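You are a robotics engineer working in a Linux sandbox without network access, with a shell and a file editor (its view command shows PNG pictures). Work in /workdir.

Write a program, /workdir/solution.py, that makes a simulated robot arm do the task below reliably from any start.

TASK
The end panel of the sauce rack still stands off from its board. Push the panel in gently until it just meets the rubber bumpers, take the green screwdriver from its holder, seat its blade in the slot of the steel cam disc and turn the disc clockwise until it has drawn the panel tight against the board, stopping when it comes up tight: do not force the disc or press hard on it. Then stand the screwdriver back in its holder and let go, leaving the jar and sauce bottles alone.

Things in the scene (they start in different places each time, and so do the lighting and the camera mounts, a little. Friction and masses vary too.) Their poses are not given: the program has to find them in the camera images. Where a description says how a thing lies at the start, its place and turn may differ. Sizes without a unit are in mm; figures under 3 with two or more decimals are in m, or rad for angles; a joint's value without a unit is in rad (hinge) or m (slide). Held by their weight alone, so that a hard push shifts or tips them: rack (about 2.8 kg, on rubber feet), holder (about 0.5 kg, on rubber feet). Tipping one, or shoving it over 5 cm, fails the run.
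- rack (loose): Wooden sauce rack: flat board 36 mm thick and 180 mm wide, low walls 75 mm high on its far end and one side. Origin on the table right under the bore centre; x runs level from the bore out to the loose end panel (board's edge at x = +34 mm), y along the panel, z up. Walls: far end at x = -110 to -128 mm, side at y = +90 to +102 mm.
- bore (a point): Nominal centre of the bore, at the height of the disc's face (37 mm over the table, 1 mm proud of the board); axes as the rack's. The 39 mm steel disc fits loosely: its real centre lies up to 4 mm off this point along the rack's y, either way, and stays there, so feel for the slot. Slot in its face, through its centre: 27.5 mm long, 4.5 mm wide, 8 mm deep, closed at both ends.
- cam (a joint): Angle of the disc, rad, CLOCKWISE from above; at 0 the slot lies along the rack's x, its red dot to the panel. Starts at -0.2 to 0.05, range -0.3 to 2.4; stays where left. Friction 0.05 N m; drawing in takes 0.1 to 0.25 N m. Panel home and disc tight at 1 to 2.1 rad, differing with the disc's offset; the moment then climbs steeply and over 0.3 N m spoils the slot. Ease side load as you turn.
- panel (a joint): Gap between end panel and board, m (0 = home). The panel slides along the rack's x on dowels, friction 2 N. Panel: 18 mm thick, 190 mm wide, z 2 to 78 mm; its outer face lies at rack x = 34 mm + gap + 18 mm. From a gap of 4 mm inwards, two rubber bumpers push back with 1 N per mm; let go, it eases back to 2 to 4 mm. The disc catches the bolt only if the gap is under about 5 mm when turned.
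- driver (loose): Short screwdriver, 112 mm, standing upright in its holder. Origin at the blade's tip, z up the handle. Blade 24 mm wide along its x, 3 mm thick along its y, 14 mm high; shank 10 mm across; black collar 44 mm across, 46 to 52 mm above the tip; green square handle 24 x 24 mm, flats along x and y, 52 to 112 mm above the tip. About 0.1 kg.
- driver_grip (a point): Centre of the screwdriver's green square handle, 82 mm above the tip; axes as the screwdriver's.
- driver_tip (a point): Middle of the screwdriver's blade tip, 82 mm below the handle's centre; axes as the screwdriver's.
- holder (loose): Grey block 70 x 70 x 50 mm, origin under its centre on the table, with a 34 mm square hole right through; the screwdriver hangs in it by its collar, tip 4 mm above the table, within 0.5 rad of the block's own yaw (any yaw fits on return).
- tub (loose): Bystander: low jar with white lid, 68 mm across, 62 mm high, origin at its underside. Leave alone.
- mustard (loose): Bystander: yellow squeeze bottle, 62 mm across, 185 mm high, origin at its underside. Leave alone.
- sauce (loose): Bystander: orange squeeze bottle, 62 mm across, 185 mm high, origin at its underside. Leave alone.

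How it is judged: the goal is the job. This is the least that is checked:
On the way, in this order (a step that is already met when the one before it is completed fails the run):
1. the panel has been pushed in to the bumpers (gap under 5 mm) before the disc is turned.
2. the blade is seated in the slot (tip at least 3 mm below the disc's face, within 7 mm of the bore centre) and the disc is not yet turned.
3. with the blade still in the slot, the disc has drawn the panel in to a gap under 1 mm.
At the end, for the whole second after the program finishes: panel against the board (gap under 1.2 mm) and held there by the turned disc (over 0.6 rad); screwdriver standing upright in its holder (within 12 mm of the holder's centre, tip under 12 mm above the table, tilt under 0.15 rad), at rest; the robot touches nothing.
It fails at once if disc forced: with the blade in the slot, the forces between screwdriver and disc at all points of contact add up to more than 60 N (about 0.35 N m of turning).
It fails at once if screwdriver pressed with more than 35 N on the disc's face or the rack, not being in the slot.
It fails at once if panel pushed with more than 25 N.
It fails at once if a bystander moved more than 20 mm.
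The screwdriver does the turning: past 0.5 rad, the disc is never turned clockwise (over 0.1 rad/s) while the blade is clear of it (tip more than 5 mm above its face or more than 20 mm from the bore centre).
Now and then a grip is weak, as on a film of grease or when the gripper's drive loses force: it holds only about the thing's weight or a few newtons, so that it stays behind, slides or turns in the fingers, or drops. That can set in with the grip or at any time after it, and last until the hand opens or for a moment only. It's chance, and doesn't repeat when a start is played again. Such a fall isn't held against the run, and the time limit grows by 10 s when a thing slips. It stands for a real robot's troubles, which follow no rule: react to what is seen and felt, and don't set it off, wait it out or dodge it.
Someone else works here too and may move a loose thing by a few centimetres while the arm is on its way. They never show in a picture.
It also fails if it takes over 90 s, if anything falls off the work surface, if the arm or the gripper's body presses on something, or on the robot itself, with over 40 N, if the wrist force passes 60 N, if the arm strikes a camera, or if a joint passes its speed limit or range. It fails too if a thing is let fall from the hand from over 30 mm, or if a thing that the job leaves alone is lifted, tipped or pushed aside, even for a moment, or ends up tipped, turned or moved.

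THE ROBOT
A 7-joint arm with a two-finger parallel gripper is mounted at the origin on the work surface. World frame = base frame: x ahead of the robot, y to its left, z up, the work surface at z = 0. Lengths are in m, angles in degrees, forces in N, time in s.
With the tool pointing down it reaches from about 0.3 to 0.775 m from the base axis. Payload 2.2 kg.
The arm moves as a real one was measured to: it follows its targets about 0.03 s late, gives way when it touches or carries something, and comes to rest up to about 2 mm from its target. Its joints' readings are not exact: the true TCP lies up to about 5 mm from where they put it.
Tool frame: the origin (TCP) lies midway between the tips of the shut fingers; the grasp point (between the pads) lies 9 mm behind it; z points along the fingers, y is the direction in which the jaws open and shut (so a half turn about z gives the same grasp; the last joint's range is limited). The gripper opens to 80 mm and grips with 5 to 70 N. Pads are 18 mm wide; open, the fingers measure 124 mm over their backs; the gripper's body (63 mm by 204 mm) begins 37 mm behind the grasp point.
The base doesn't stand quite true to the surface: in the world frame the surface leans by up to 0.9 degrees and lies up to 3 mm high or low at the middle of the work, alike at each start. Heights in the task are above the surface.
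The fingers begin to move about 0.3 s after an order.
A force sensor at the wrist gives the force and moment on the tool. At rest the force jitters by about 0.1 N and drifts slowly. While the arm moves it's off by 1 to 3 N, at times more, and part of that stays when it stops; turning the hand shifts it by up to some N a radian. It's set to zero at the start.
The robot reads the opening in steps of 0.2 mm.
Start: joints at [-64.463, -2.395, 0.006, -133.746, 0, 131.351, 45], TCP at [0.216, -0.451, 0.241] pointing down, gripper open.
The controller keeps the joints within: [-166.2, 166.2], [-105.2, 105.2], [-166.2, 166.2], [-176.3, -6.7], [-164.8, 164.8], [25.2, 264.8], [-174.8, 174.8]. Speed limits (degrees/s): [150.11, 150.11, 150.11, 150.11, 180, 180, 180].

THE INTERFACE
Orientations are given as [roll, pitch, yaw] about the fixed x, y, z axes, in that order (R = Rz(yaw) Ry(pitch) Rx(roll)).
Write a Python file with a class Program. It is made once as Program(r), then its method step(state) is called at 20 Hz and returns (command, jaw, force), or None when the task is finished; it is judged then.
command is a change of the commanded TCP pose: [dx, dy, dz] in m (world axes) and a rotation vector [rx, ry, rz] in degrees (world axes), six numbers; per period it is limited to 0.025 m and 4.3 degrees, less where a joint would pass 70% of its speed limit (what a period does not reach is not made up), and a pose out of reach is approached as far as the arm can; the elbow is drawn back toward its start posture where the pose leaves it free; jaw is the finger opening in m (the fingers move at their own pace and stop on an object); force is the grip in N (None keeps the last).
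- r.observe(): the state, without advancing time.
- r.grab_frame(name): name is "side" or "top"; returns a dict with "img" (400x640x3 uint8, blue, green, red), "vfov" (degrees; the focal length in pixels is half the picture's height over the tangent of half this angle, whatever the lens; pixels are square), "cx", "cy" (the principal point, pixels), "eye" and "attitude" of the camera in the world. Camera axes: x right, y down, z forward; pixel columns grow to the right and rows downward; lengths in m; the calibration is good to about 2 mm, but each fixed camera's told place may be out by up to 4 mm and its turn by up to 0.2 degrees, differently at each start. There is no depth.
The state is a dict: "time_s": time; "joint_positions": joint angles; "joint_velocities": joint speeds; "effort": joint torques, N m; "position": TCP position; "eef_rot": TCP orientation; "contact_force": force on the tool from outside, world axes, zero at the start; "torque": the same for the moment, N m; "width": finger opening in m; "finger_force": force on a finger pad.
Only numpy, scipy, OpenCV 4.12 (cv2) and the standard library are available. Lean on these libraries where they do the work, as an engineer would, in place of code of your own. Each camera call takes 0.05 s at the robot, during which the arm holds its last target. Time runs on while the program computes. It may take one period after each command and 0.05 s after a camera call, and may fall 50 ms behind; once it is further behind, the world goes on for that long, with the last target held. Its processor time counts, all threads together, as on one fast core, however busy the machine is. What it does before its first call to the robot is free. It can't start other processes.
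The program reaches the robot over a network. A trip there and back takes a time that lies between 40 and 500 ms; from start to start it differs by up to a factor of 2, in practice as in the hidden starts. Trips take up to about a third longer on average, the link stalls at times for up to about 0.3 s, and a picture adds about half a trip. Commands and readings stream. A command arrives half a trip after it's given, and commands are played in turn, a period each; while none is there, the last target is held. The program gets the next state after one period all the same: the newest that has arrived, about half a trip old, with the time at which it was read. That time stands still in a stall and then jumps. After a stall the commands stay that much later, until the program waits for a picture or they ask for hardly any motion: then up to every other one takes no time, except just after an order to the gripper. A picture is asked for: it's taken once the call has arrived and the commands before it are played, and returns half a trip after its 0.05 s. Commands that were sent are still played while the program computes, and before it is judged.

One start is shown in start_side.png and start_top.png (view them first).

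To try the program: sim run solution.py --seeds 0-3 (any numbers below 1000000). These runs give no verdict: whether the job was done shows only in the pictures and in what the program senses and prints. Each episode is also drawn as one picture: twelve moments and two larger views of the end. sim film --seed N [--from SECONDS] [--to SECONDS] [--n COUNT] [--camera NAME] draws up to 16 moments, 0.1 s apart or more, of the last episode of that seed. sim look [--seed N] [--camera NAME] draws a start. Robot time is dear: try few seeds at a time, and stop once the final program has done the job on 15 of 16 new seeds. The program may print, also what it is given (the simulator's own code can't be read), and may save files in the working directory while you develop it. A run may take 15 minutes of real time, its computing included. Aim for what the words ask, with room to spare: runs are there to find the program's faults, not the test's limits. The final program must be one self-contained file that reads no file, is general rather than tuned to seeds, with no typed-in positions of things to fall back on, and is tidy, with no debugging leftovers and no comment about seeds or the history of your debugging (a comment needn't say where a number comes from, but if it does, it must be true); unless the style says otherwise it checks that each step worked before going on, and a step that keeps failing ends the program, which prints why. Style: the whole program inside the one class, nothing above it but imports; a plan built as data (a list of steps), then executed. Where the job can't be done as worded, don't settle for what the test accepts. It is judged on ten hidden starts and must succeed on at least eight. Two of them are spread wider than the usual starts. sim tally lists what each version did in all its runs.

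View /workdir/start_side.png

View /workdir/start_top.png

```bash
cd /workdir; ls -la; sim --help; nproc; python3 -V
```

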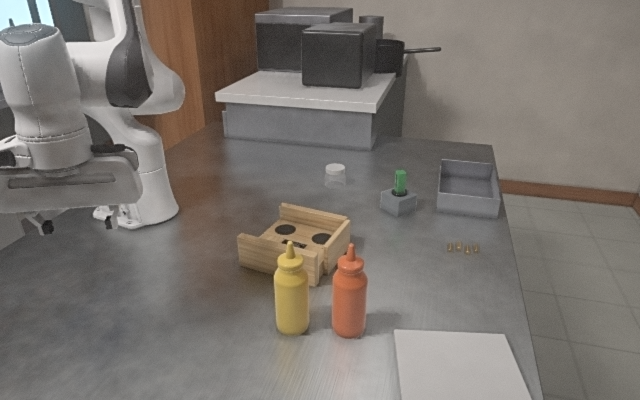

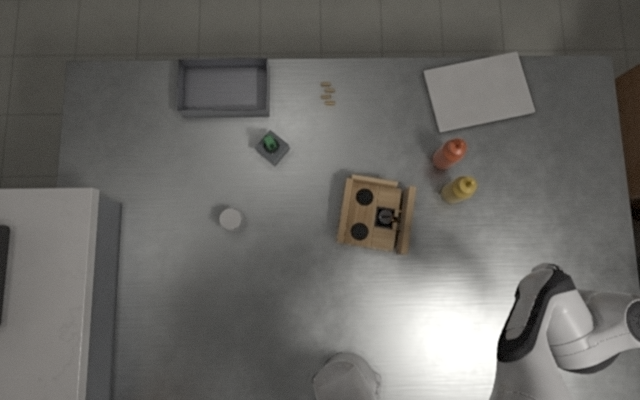

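```text
total 620
drwxr-xr-x  3 agent agent   4096 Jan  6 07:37 .
drwxr-xr-x 23 root  root    4096 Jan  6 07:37 ..
drwxr-xr-x  2 agent agent   4096 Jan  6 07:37 pics
-rw-r--r--  1 agent agent 324120 Jan  1  1970 start_side.png
-rw-r--r--  1 agent agent 292403 Jan  1  1970 start_top.png
usage: sim [-h] {run,look,film,tally} ...

positional arguments:
  {run,look,film,tally}

options:
  -h, --help            show this help message and exit
4
Python 3.13.15
```

```bash
cd /workdir; for c in run look film tally; do sim $c --help; done; ls pics
mkdir -p dev; cat > dev/cap.py <<'E'
import numpy as np, cv2, pickle, time, os
class Program:
    def __init__(s,r):
        s.r=r
        out={'st':r.observe()}
        for n in ('top','side'):
            out[n]=[r.grab_frame(n) for i in range(3)]
            print({k:v for k,v in out[n][0].items() if k!='img'}, r.observe()['time_s'])
        print(out['st'])
        pickle.dump(out,open('/workdir/dev/cap_%d.pkl'%(time.time_ns()),'wb'))
    def step(s,st): return None
E
sim run dev/cap.py --seeds 0-3; ls dev pics
```

```text
usage: sim run [-h] [--seeds SEEDS] [--film] program

positional arguments:
  program

options:
  -h, --help     show this help message and exit
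  --seeds SEEDS
  --film
usage: sim look [-h] [--seed SEED] [--camera CAMERA]

options:
  -h, --help       show this help message and exit
  --seed SEED
  --camera CAMERA
usage: sim film [-h] [--seed SEED] [--from START] [--to STOP] [--n N]
                [--camera CAMERA]

options:
  -h, --help       show this help message and exit
  --seed SEED
  --from START
  --to STOP
  --n N
  --camera CAMERA
usage: sim tally [-h] [program]

positional arguments:
  program

options:
  -h, --help  show this help message and exit
seed 0: ran (2.47 s)
  peaks (forces smoothed over 0.04 s; joint_speed as a share of its limit): {'wrist_N': 0.04, 'joint_speed': 0.0}
  printed:
    {'vfov': 50.894025818649396, 'cx': 324.5819110462082, 'cy': 196.1951119471542, 'eye': array([0.30661468, 0.06310511, 1.20152675]), 'attitude': array([-170.29516394,   -0.63223673,  -90.34072909])} 0.55
    {'vfov': 47.75213000433953, 'cx': 321.4425120186291, 'cy': 194.51938107403913, 'eye': array([ 0.71715939, -0.93533224,  0.60293765]), 'attitude': array([-117.45393522,   -0.97180719,   12.79223272])} 1.125
    {'time_s': 0.0, 'joint_positions': array([-6.44639273e+01, -2.43166827e+00,  7.48672777e-03, -1.33826518e+02,
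           -3.37083300e-04,  1.31337336e+02,  4.50009559e+01]), 'joint_velocities': array([-0.07663887, -0.04190938, -0.07942547, -0.03199273,  0.04101988,
            0.12733841, -0.00420457]), 'effort': array([ -0.14404491, -27.19768847,  -0.11824524,  21.13034513,
             0.46604255,   2.44445013,  -0.02841808]), 'position': array([ 0.21534593, -0.45060297,  0.24089873]), 'eef_rot': array([ 1.79999428e+02,  5.75144069e-02, -6.44572472e+01]), 'contact_force': array([0., 0., 0.]), 'torque': array([-0.00221088, -0.00143008, -0.00332551]), 'finger_force': 0.0, 'width': 0.080598}
seed 1: ran (2.08 s)
  peaks (forces smoothed over 0.04 s; joint_speed as a share of its limit): {'wrist_N': 0.04, 'joint_speed': 0.0}
  printed:
    {'vfov': 50.894025818649396, 'cx': 324.5819110462082, 'cy': 196.1951119471542, 'eye': array([0.2913887 , 0.07312834, 1.22395372]), 'attitude': array([-169.80327273,   -0.35046052,  -91.14563595])} 0.3667
    {'vfov': 47.75213000433953, 'cx': 321.4425120186291, 'cy': 194.51938107403913, 'eye': array([ 0.71654915, -0.92066669,  0.61697769]), 'attitude': array([-118.22101966,    1.01058762,   11.88203744])} 0.7583
    {'time_s': 0.0, 'joint_positions': array([-6.44633817e+01, -2.43116820e+00,  6.72575858e-03, -1.33827062e+02,
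           -1.82941493e-04,  1.31338779e+02,  4.49998774e+01]), 'joint_velocities': array([-0.06574423, -0.01424091,  0.06271621,  0.0324594 ,  0.05037191,
            0.07078675,  0.01714001]), 'effort': array([ -0.13727035, -27.14727929,  -0.0940117 ,  21.19035164,
             0.51094642,   2.46381079,  -0.02920735]), 'position': array([ 0.2153449 , -0.45060437,  0.2408925 ]), 'eef_rot': array([ 1.79999578e+02,  5.71143292e-02, -6.44564851e+01]), 'contact_force': array([0., 0., 0.]), 'torque': array([ 0.00328164, -0.00750825,  0.00222139]), 'finger_force': 0.0, 'width': 0.080598}
seed 2: ran (2.32 s)
  peaks (forces smoothed over 0.04 s; joint_speed as a share of its limit): {'wrist_N': 0.04, 'joint_speed': 0.0}
  printed:
    {'vfov': 50.894025818649396, 'cx': 324.5819110462082, 'cy': 196.1951119471542, 'eye': array([0.30103876, 0.0910678 , 1.22694801]), 'attitude': array([-170.15161241,   -2.12472797,  -89.1697492 ])} 0.4667
    {'vfov': 47.75213000433953, 'cx': 321.4425120186291, 'cy': 194.51938107403913, 'eye': array([ 0.7120858 , -0.91777253,  0.63831755]), 'attitude': array([-119.83949797,   -1.0529145 ,   12.50066664])} 0.9833
    {'time_s': 0.0, 'joint_positions': array([-6.44626472e+01, -2.43114952e+00,  7.07670401e-03, -1.33826569e+02,
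           -7.76604797e-04,  1.31339217e+02,  4.50002410e+01]), 'joint_velocities': array([ 0.04430649,  0.01548472,  0.0269243 , -0.08630744,  0.04117481,
            0.0327721 , -0.00588991]), 'effort': array([ -0.14495432, -27.1935492 ,  -0.16935223,  21.12979529,
             0.47985269,   2.44787133,  -0.0829436 ]), 'position': array([ 0.21535465, -0.45060545,  0.24089671]), 'eef_rot': array([ 1.79999117e+02,  5.62029833e-02, -6.44553715e+01]), 'contact_force': array([0., 0., 0.]), 'torque': array([ 0.00082647,  0.00431175, -0.00234834]), 'finger_force': 0.0, 'width': 0.080598}
seed 3: ran (2.53 s)
  peaks (forces smoothed over 0.04 s; joint_speed as a share of its limit): {'wrist_N': 0.04, 'joint_speed': 0.0}
  printed:
    {'vfov': 50.894025818649396, 'cx': 324.5819110462082, 'cy': 196.1951119471542, 'eye': array([0.31428861, 0.07415842, 1.22854844]), 'attitude': array([-1.71814035e+02, -6.36866257e-02, -8.86715355e+01])} 0.5417
    {'vfov': 47.75213000433953, 'cx': 321.4425120186291, 'cy': 194.51938107403913, 'eye': array([ 0.69675423, -0.91339911,  0.60231446]), 'attitude': array([-117.67714538,   -0.82879304,   12.73103675])} 1.175
    {'time_s': 0.0, 'joint_positions': array([-6.44631764e+01, -2.43124770e+00,  6.53170360e-03, -1.33826631e+02,
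            5.51456891e-04,  1.31338492e+02,  4.50004131e+01]), 'joint_velocities': array([ 0.00541717,  0.03018869, -0.03242634, -0.0689609 ,  0.00507979,
           -0.0310963 , -0.01560562]), 'effort': array([-9.37758410e-02, -2.71720227e+01, -1.43034148e-01,  2.10837589e+01,
            4.78542142e-01,  2.47713009e+00, -1.86867390e-02]), 'position': array([ 0.21534714, -0.45060564,  0.24089598]), 'eef_rot': array([-1.79999864e+02,  5.68920878e-02, -6.44574945e+01]), 'contact_force': array([0., 0., 0.]), 'torque': array([-0.00218408, -0.00303626, -0.00464297]), 'finger_force': 0.0, 'width': 0.080598}
4 run
dev:
cap.py
cap_1799221043811614467.pkl
cap_1799221043882297192.pkl
cap_1799221044067171098.pkl
cap_1799221044089620171.pkl

pics:
```

```bash
cd /workdir; rm dev/*.pkl; sed -i 's/print(.*/pass/' dev/cap.py; for i in $(seq 0 15); do sim run dev/cap.py --seeds $i >/dev/null; mv dev/cap_*.pkl dev/s$i.pkl; done; ls dev pics
cat > dev/v.py <<'E'
import pickle,cv2,numpy as np
for n in ('top','side'):
    ims=[pickle.load(open(f'dev/s{i}.pkl','rb'))[n][0]['img'] for i in range(16)]
    cv2.imwrite(f'dev/{n}.png',np.vstack([np.hstack([im[30:370,100:580] for im in ims[4*j:4*j+4]]) for j in range(4)]))
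E
python3 dev/v.py
```

View /workdir/dev/top.png

View /workdir/dev/side.png

```text
dev:
cap.py
s0.pkl
s1.pkl
s10.pkl
s11.pkl
s12.pkl
s13.pkl
s14.pkl
s15.pkl
s2.pkl
s3.pkl
s4.pkl
s5.pkl
s6.pkl
s7.pkl
s8.pkl
s9.pkl

pics:
```

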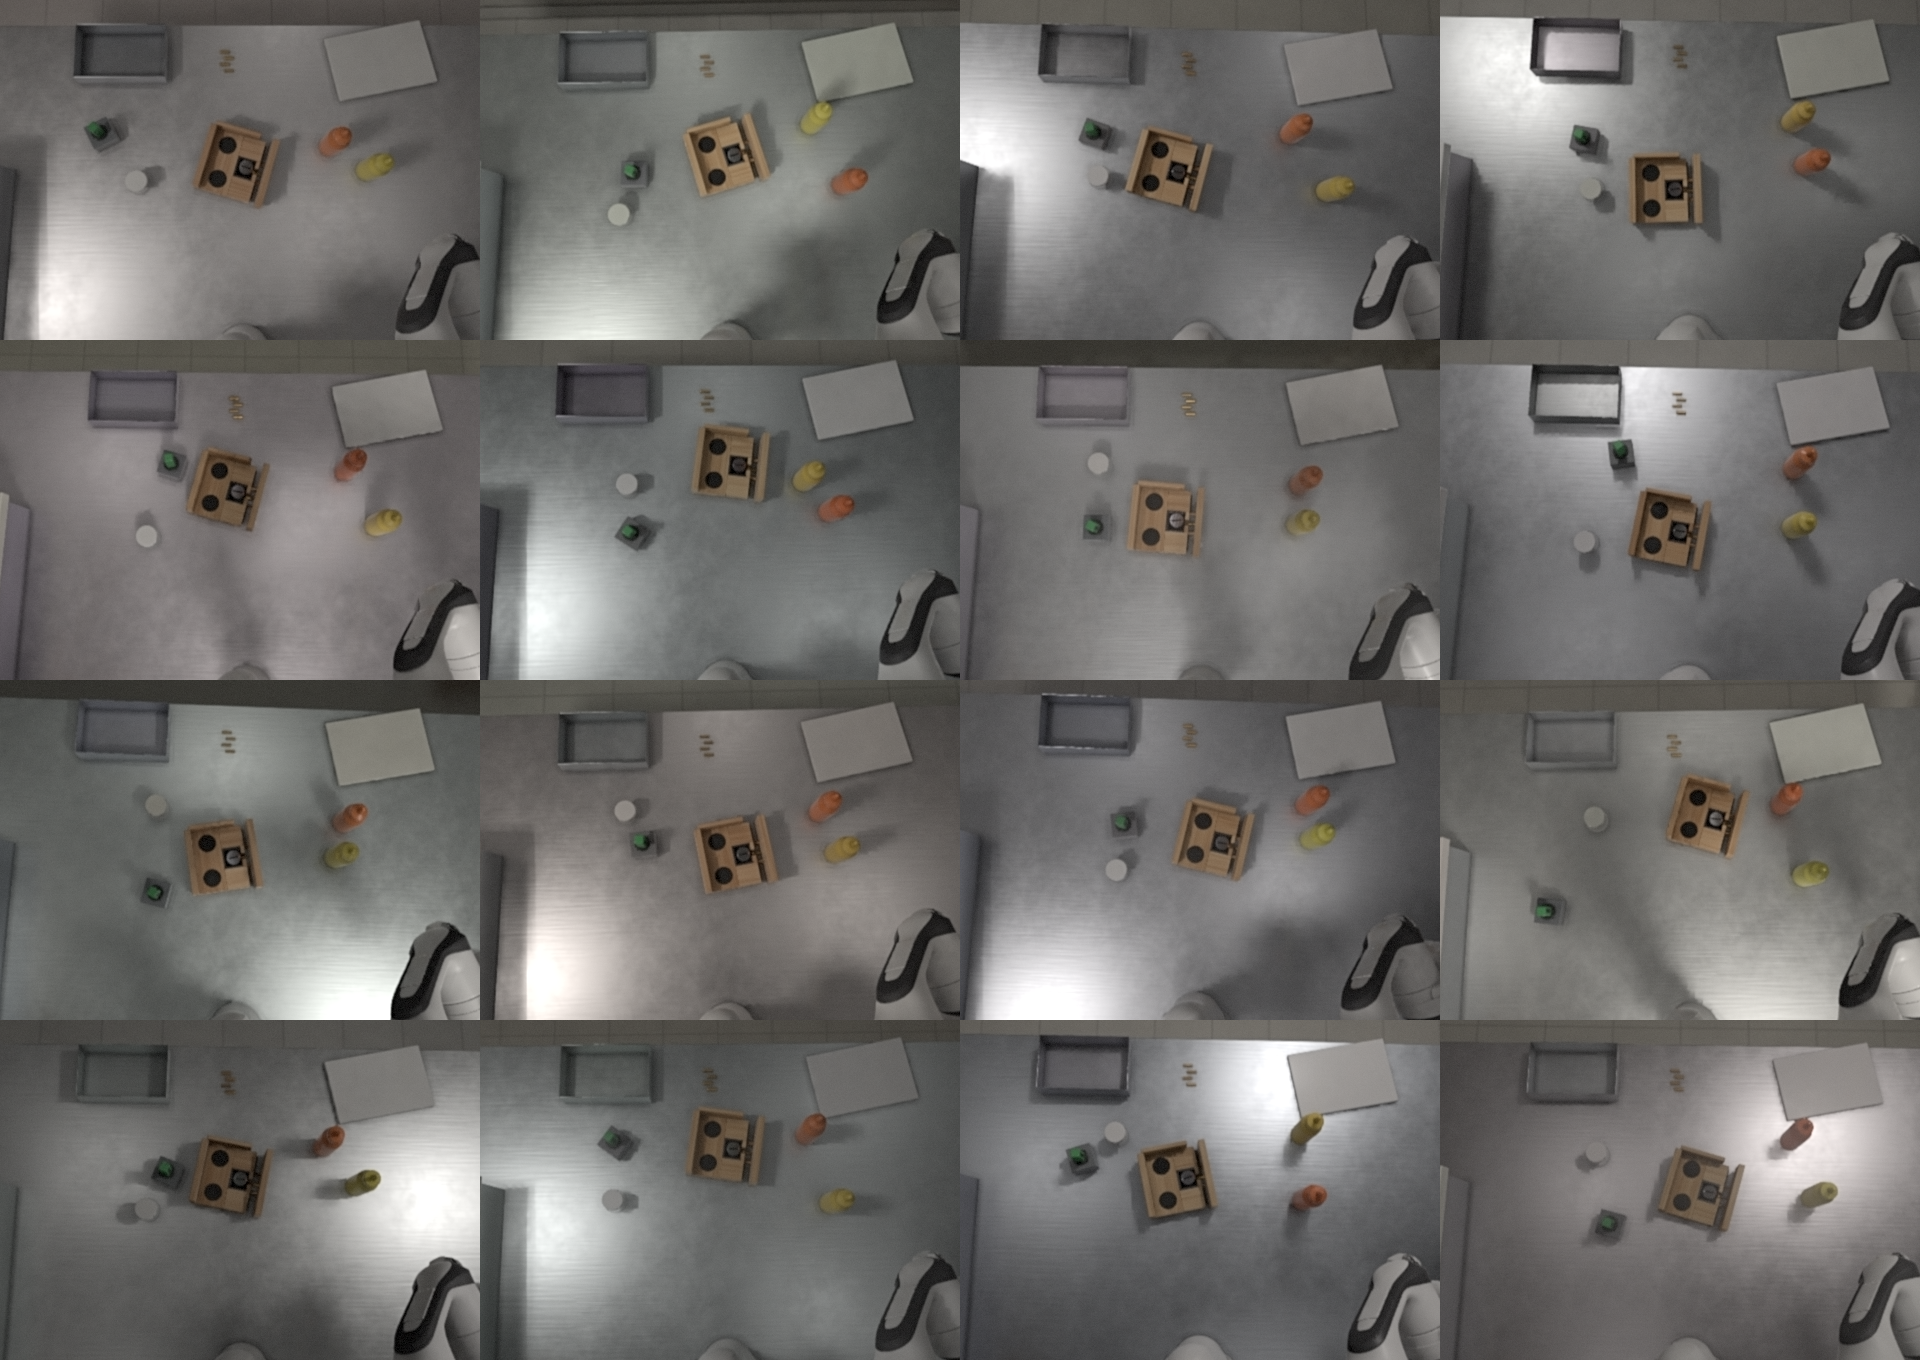

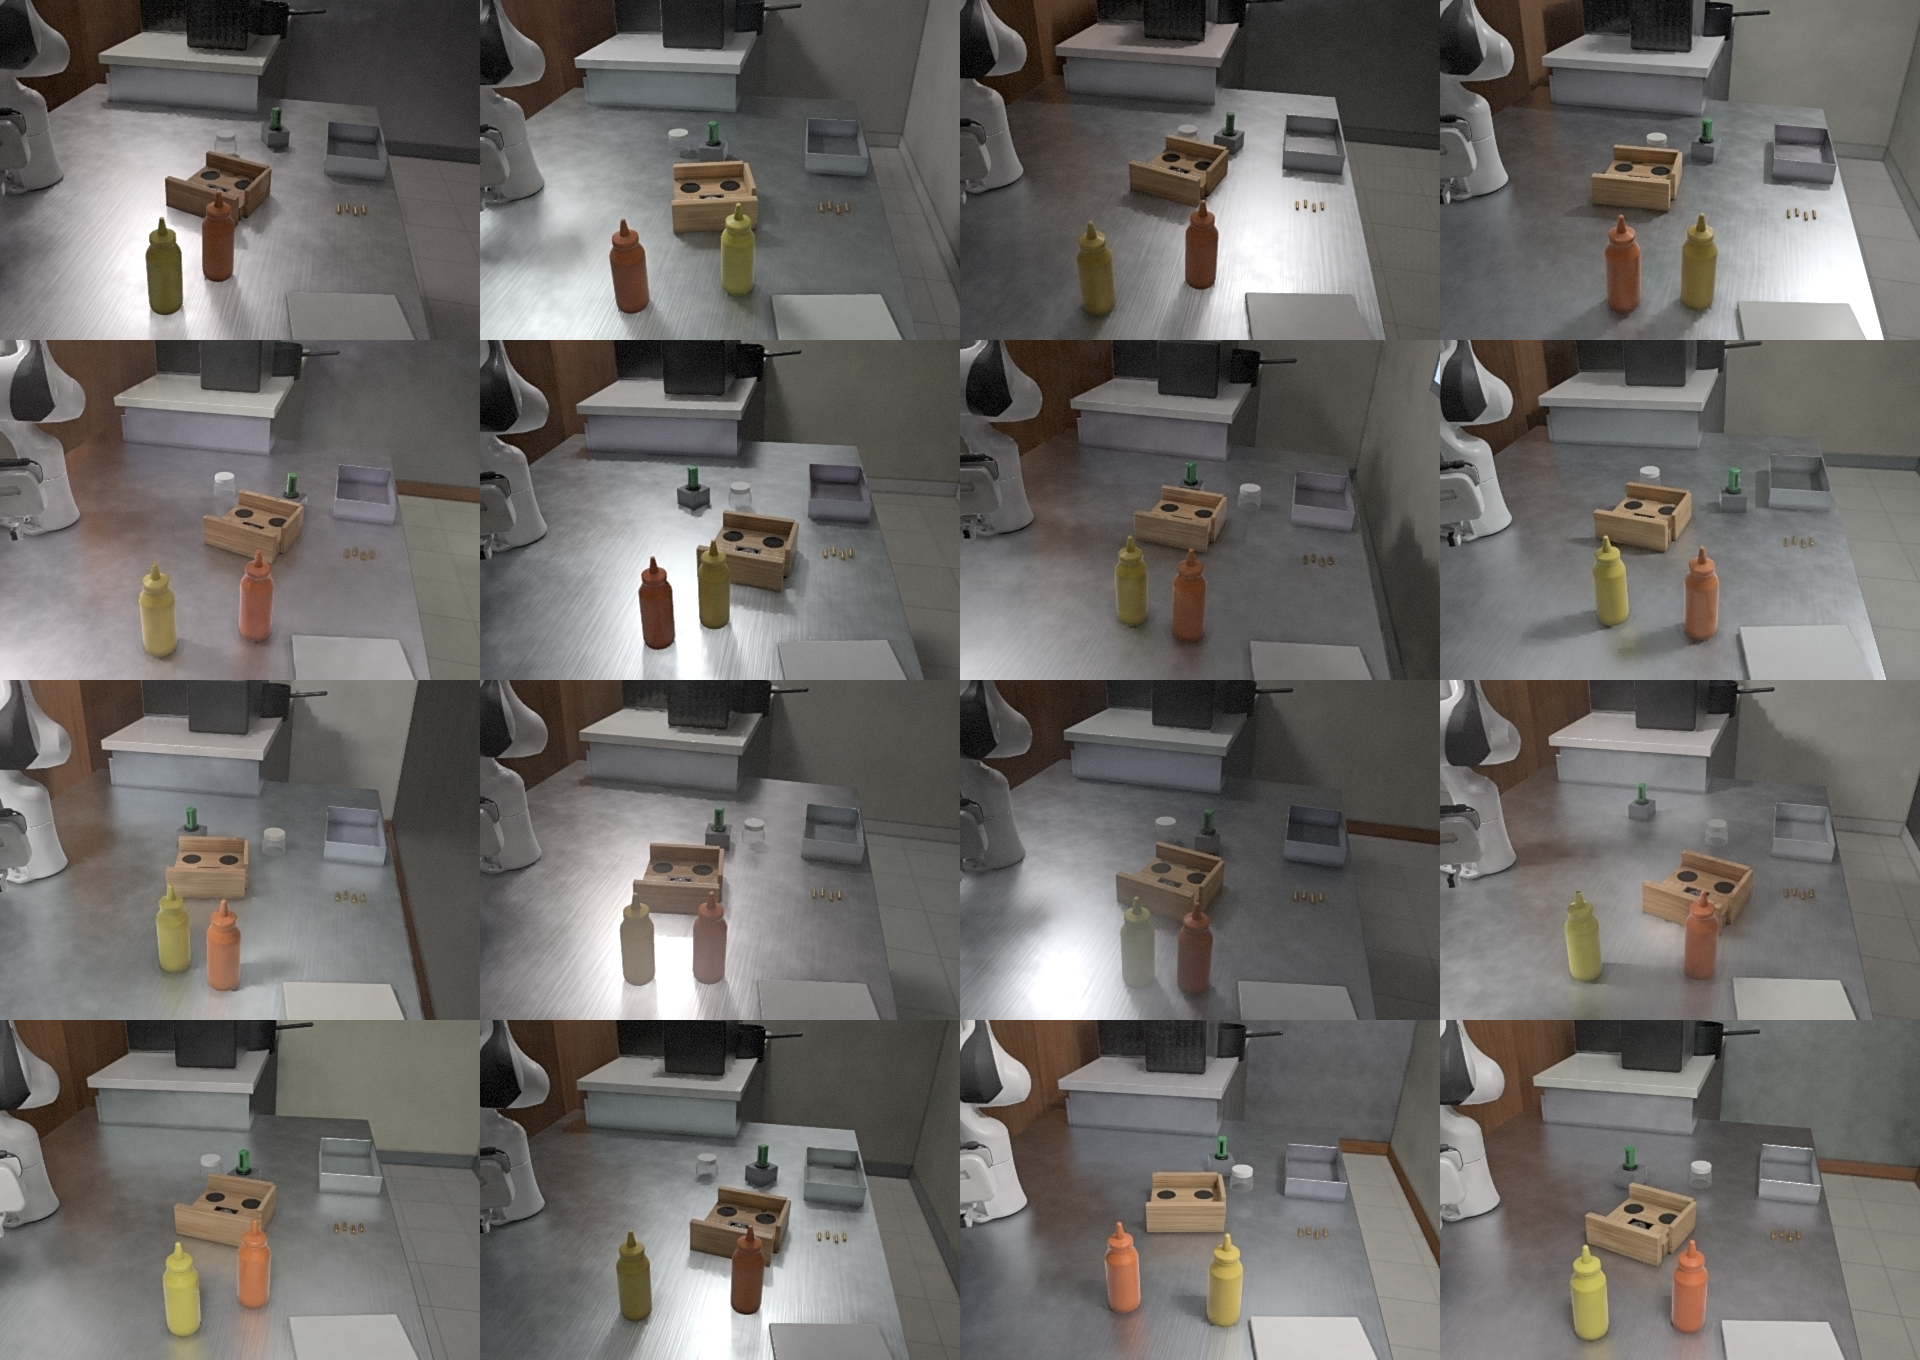

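```bash
cd /workdir; cat > dev/c.py <<'E'
import pickle,cv2,numpy as np
from scipy.spatial.transform import Rotation as Ro
def load(i): return pickle.load(open(f'/workdir/dev/s{i}.pkl','rb'))
def proj(f,P):
    R=Ro.from_euler('xyz',f['attitude'],degrees=True).as_matrix(); F=200/np.tan(np.radians(f['vfov']/2))
    q=(np.asarray(P)-f['eye'])@R
    return q[...,:2]/q[...,2:]*F+[f['cx'],f['cy']]
def back(f,uv,z):
    R=Ro.from_euler('xyz',f['attitude'],degrees=True).as_matrix(); F=200/np.tan(np.radians(f['vfov']/2))
    d=R@np.r_[(np.array(uv)-[f['cx'],f['cy']])/F,1]
    return f['eye']+d*(z-f['eye'][2])/d[2]
def avg(fs): return np.mean([f['img'] for f in fs],0).astype(np.float32)
E
cat > dev/v2.py <<'E'
from c import *
rows=[];rows2=[]
for i in range(16):
    d=load(i); o=[]
    for n in('top','side'):
        im=avg(d[n]); b=cv2.GaussianBlur(im,(0,0),1.5)
        g=(b[...,1]-np.maximum(b[...,0],b[...,2])); y,x=np.unravel_index(g.argmax(),g.shape)
        c=im[y-22:y+28,x-25:x+25]; o.append(cv2.resize(c*1.5,None,fx=5,fy=5,interpolation=cv2.INTER_CUBIC))
        if n=='top': print(i,back(d[n][0],(x,y),.11),g.max())
    rows.append(np.hstack(o))
cv2.imwrite('drv.png',np.vstack([np.hstack(rows[4*j:4*j+4]) for j in range(4)]))
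o=[]
for i,(x,y) in zip((0,1,3,5,6,15),((337,195),(345,185),(328,220),(350,153),(307,208),(362,198))):
    im=avg(load(i)['top']); o.append(cv2.resize(im[y-52:y+52,x-52:x+52]*1.5,None,fx=6,fy=6,interpolation=cv2.INTER_CUBIC))
cv2.imwrite('rack.png',np.vstack([np.hstack(o[:3]),np.hstack(o[3:])]))
d=load(0);print(np.std([f['img'].astype(float) for f in d['top']],0).mean())
E
cd dev; python3 v2.py
```

View /workdir/dev/drv.png

View /workdir/dev/rack.png

```text
0 [0.6007394 0.4004026 0.11     ] 29.505852
1 [0.48503743 0.2654626  0.11      ] 37.937057
2 [0.59839612 0.31410213 0.11      ] 27.84961
3 [0.5608437  0.31410448 0.11      ] 29.833939
4 [0.62852232 0.22586284 0.11      ] 32.158478
5 [0.42267968 0.25938039 0.11      ] 31.812584
6 [0.44473747 0.29478167 0.11      ] 32.327477
7 [0.65173307 0.20503675 0.11      ] 25.805908
8 [0.36606709 0.23199228 0.11      ] 27.230793
9 [0.52108991 0.23345464 0.11      ] 35.913887
10 [0.53733159 0.22302787 0.11      ] 24.484886
11 [0.3191855  0.39920051 0.11      ] 37.02085
12 [0.54256997 0.21552505 0.11      ] 24.713463
13 [0.62960337 0.32151977 0.11      ] 19.887344
14 [0.55553131 0.34876843 0.11      ] 31.459023
15 [0.38018307 0.22619903 0.11      ] 20.942276
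1.1739489672112493
[ WARN:0@0.448] global loadsave.cpp:1063 imwrite_ Unsupported depth image for selected encoder is fallbacked to CV_8U.
```

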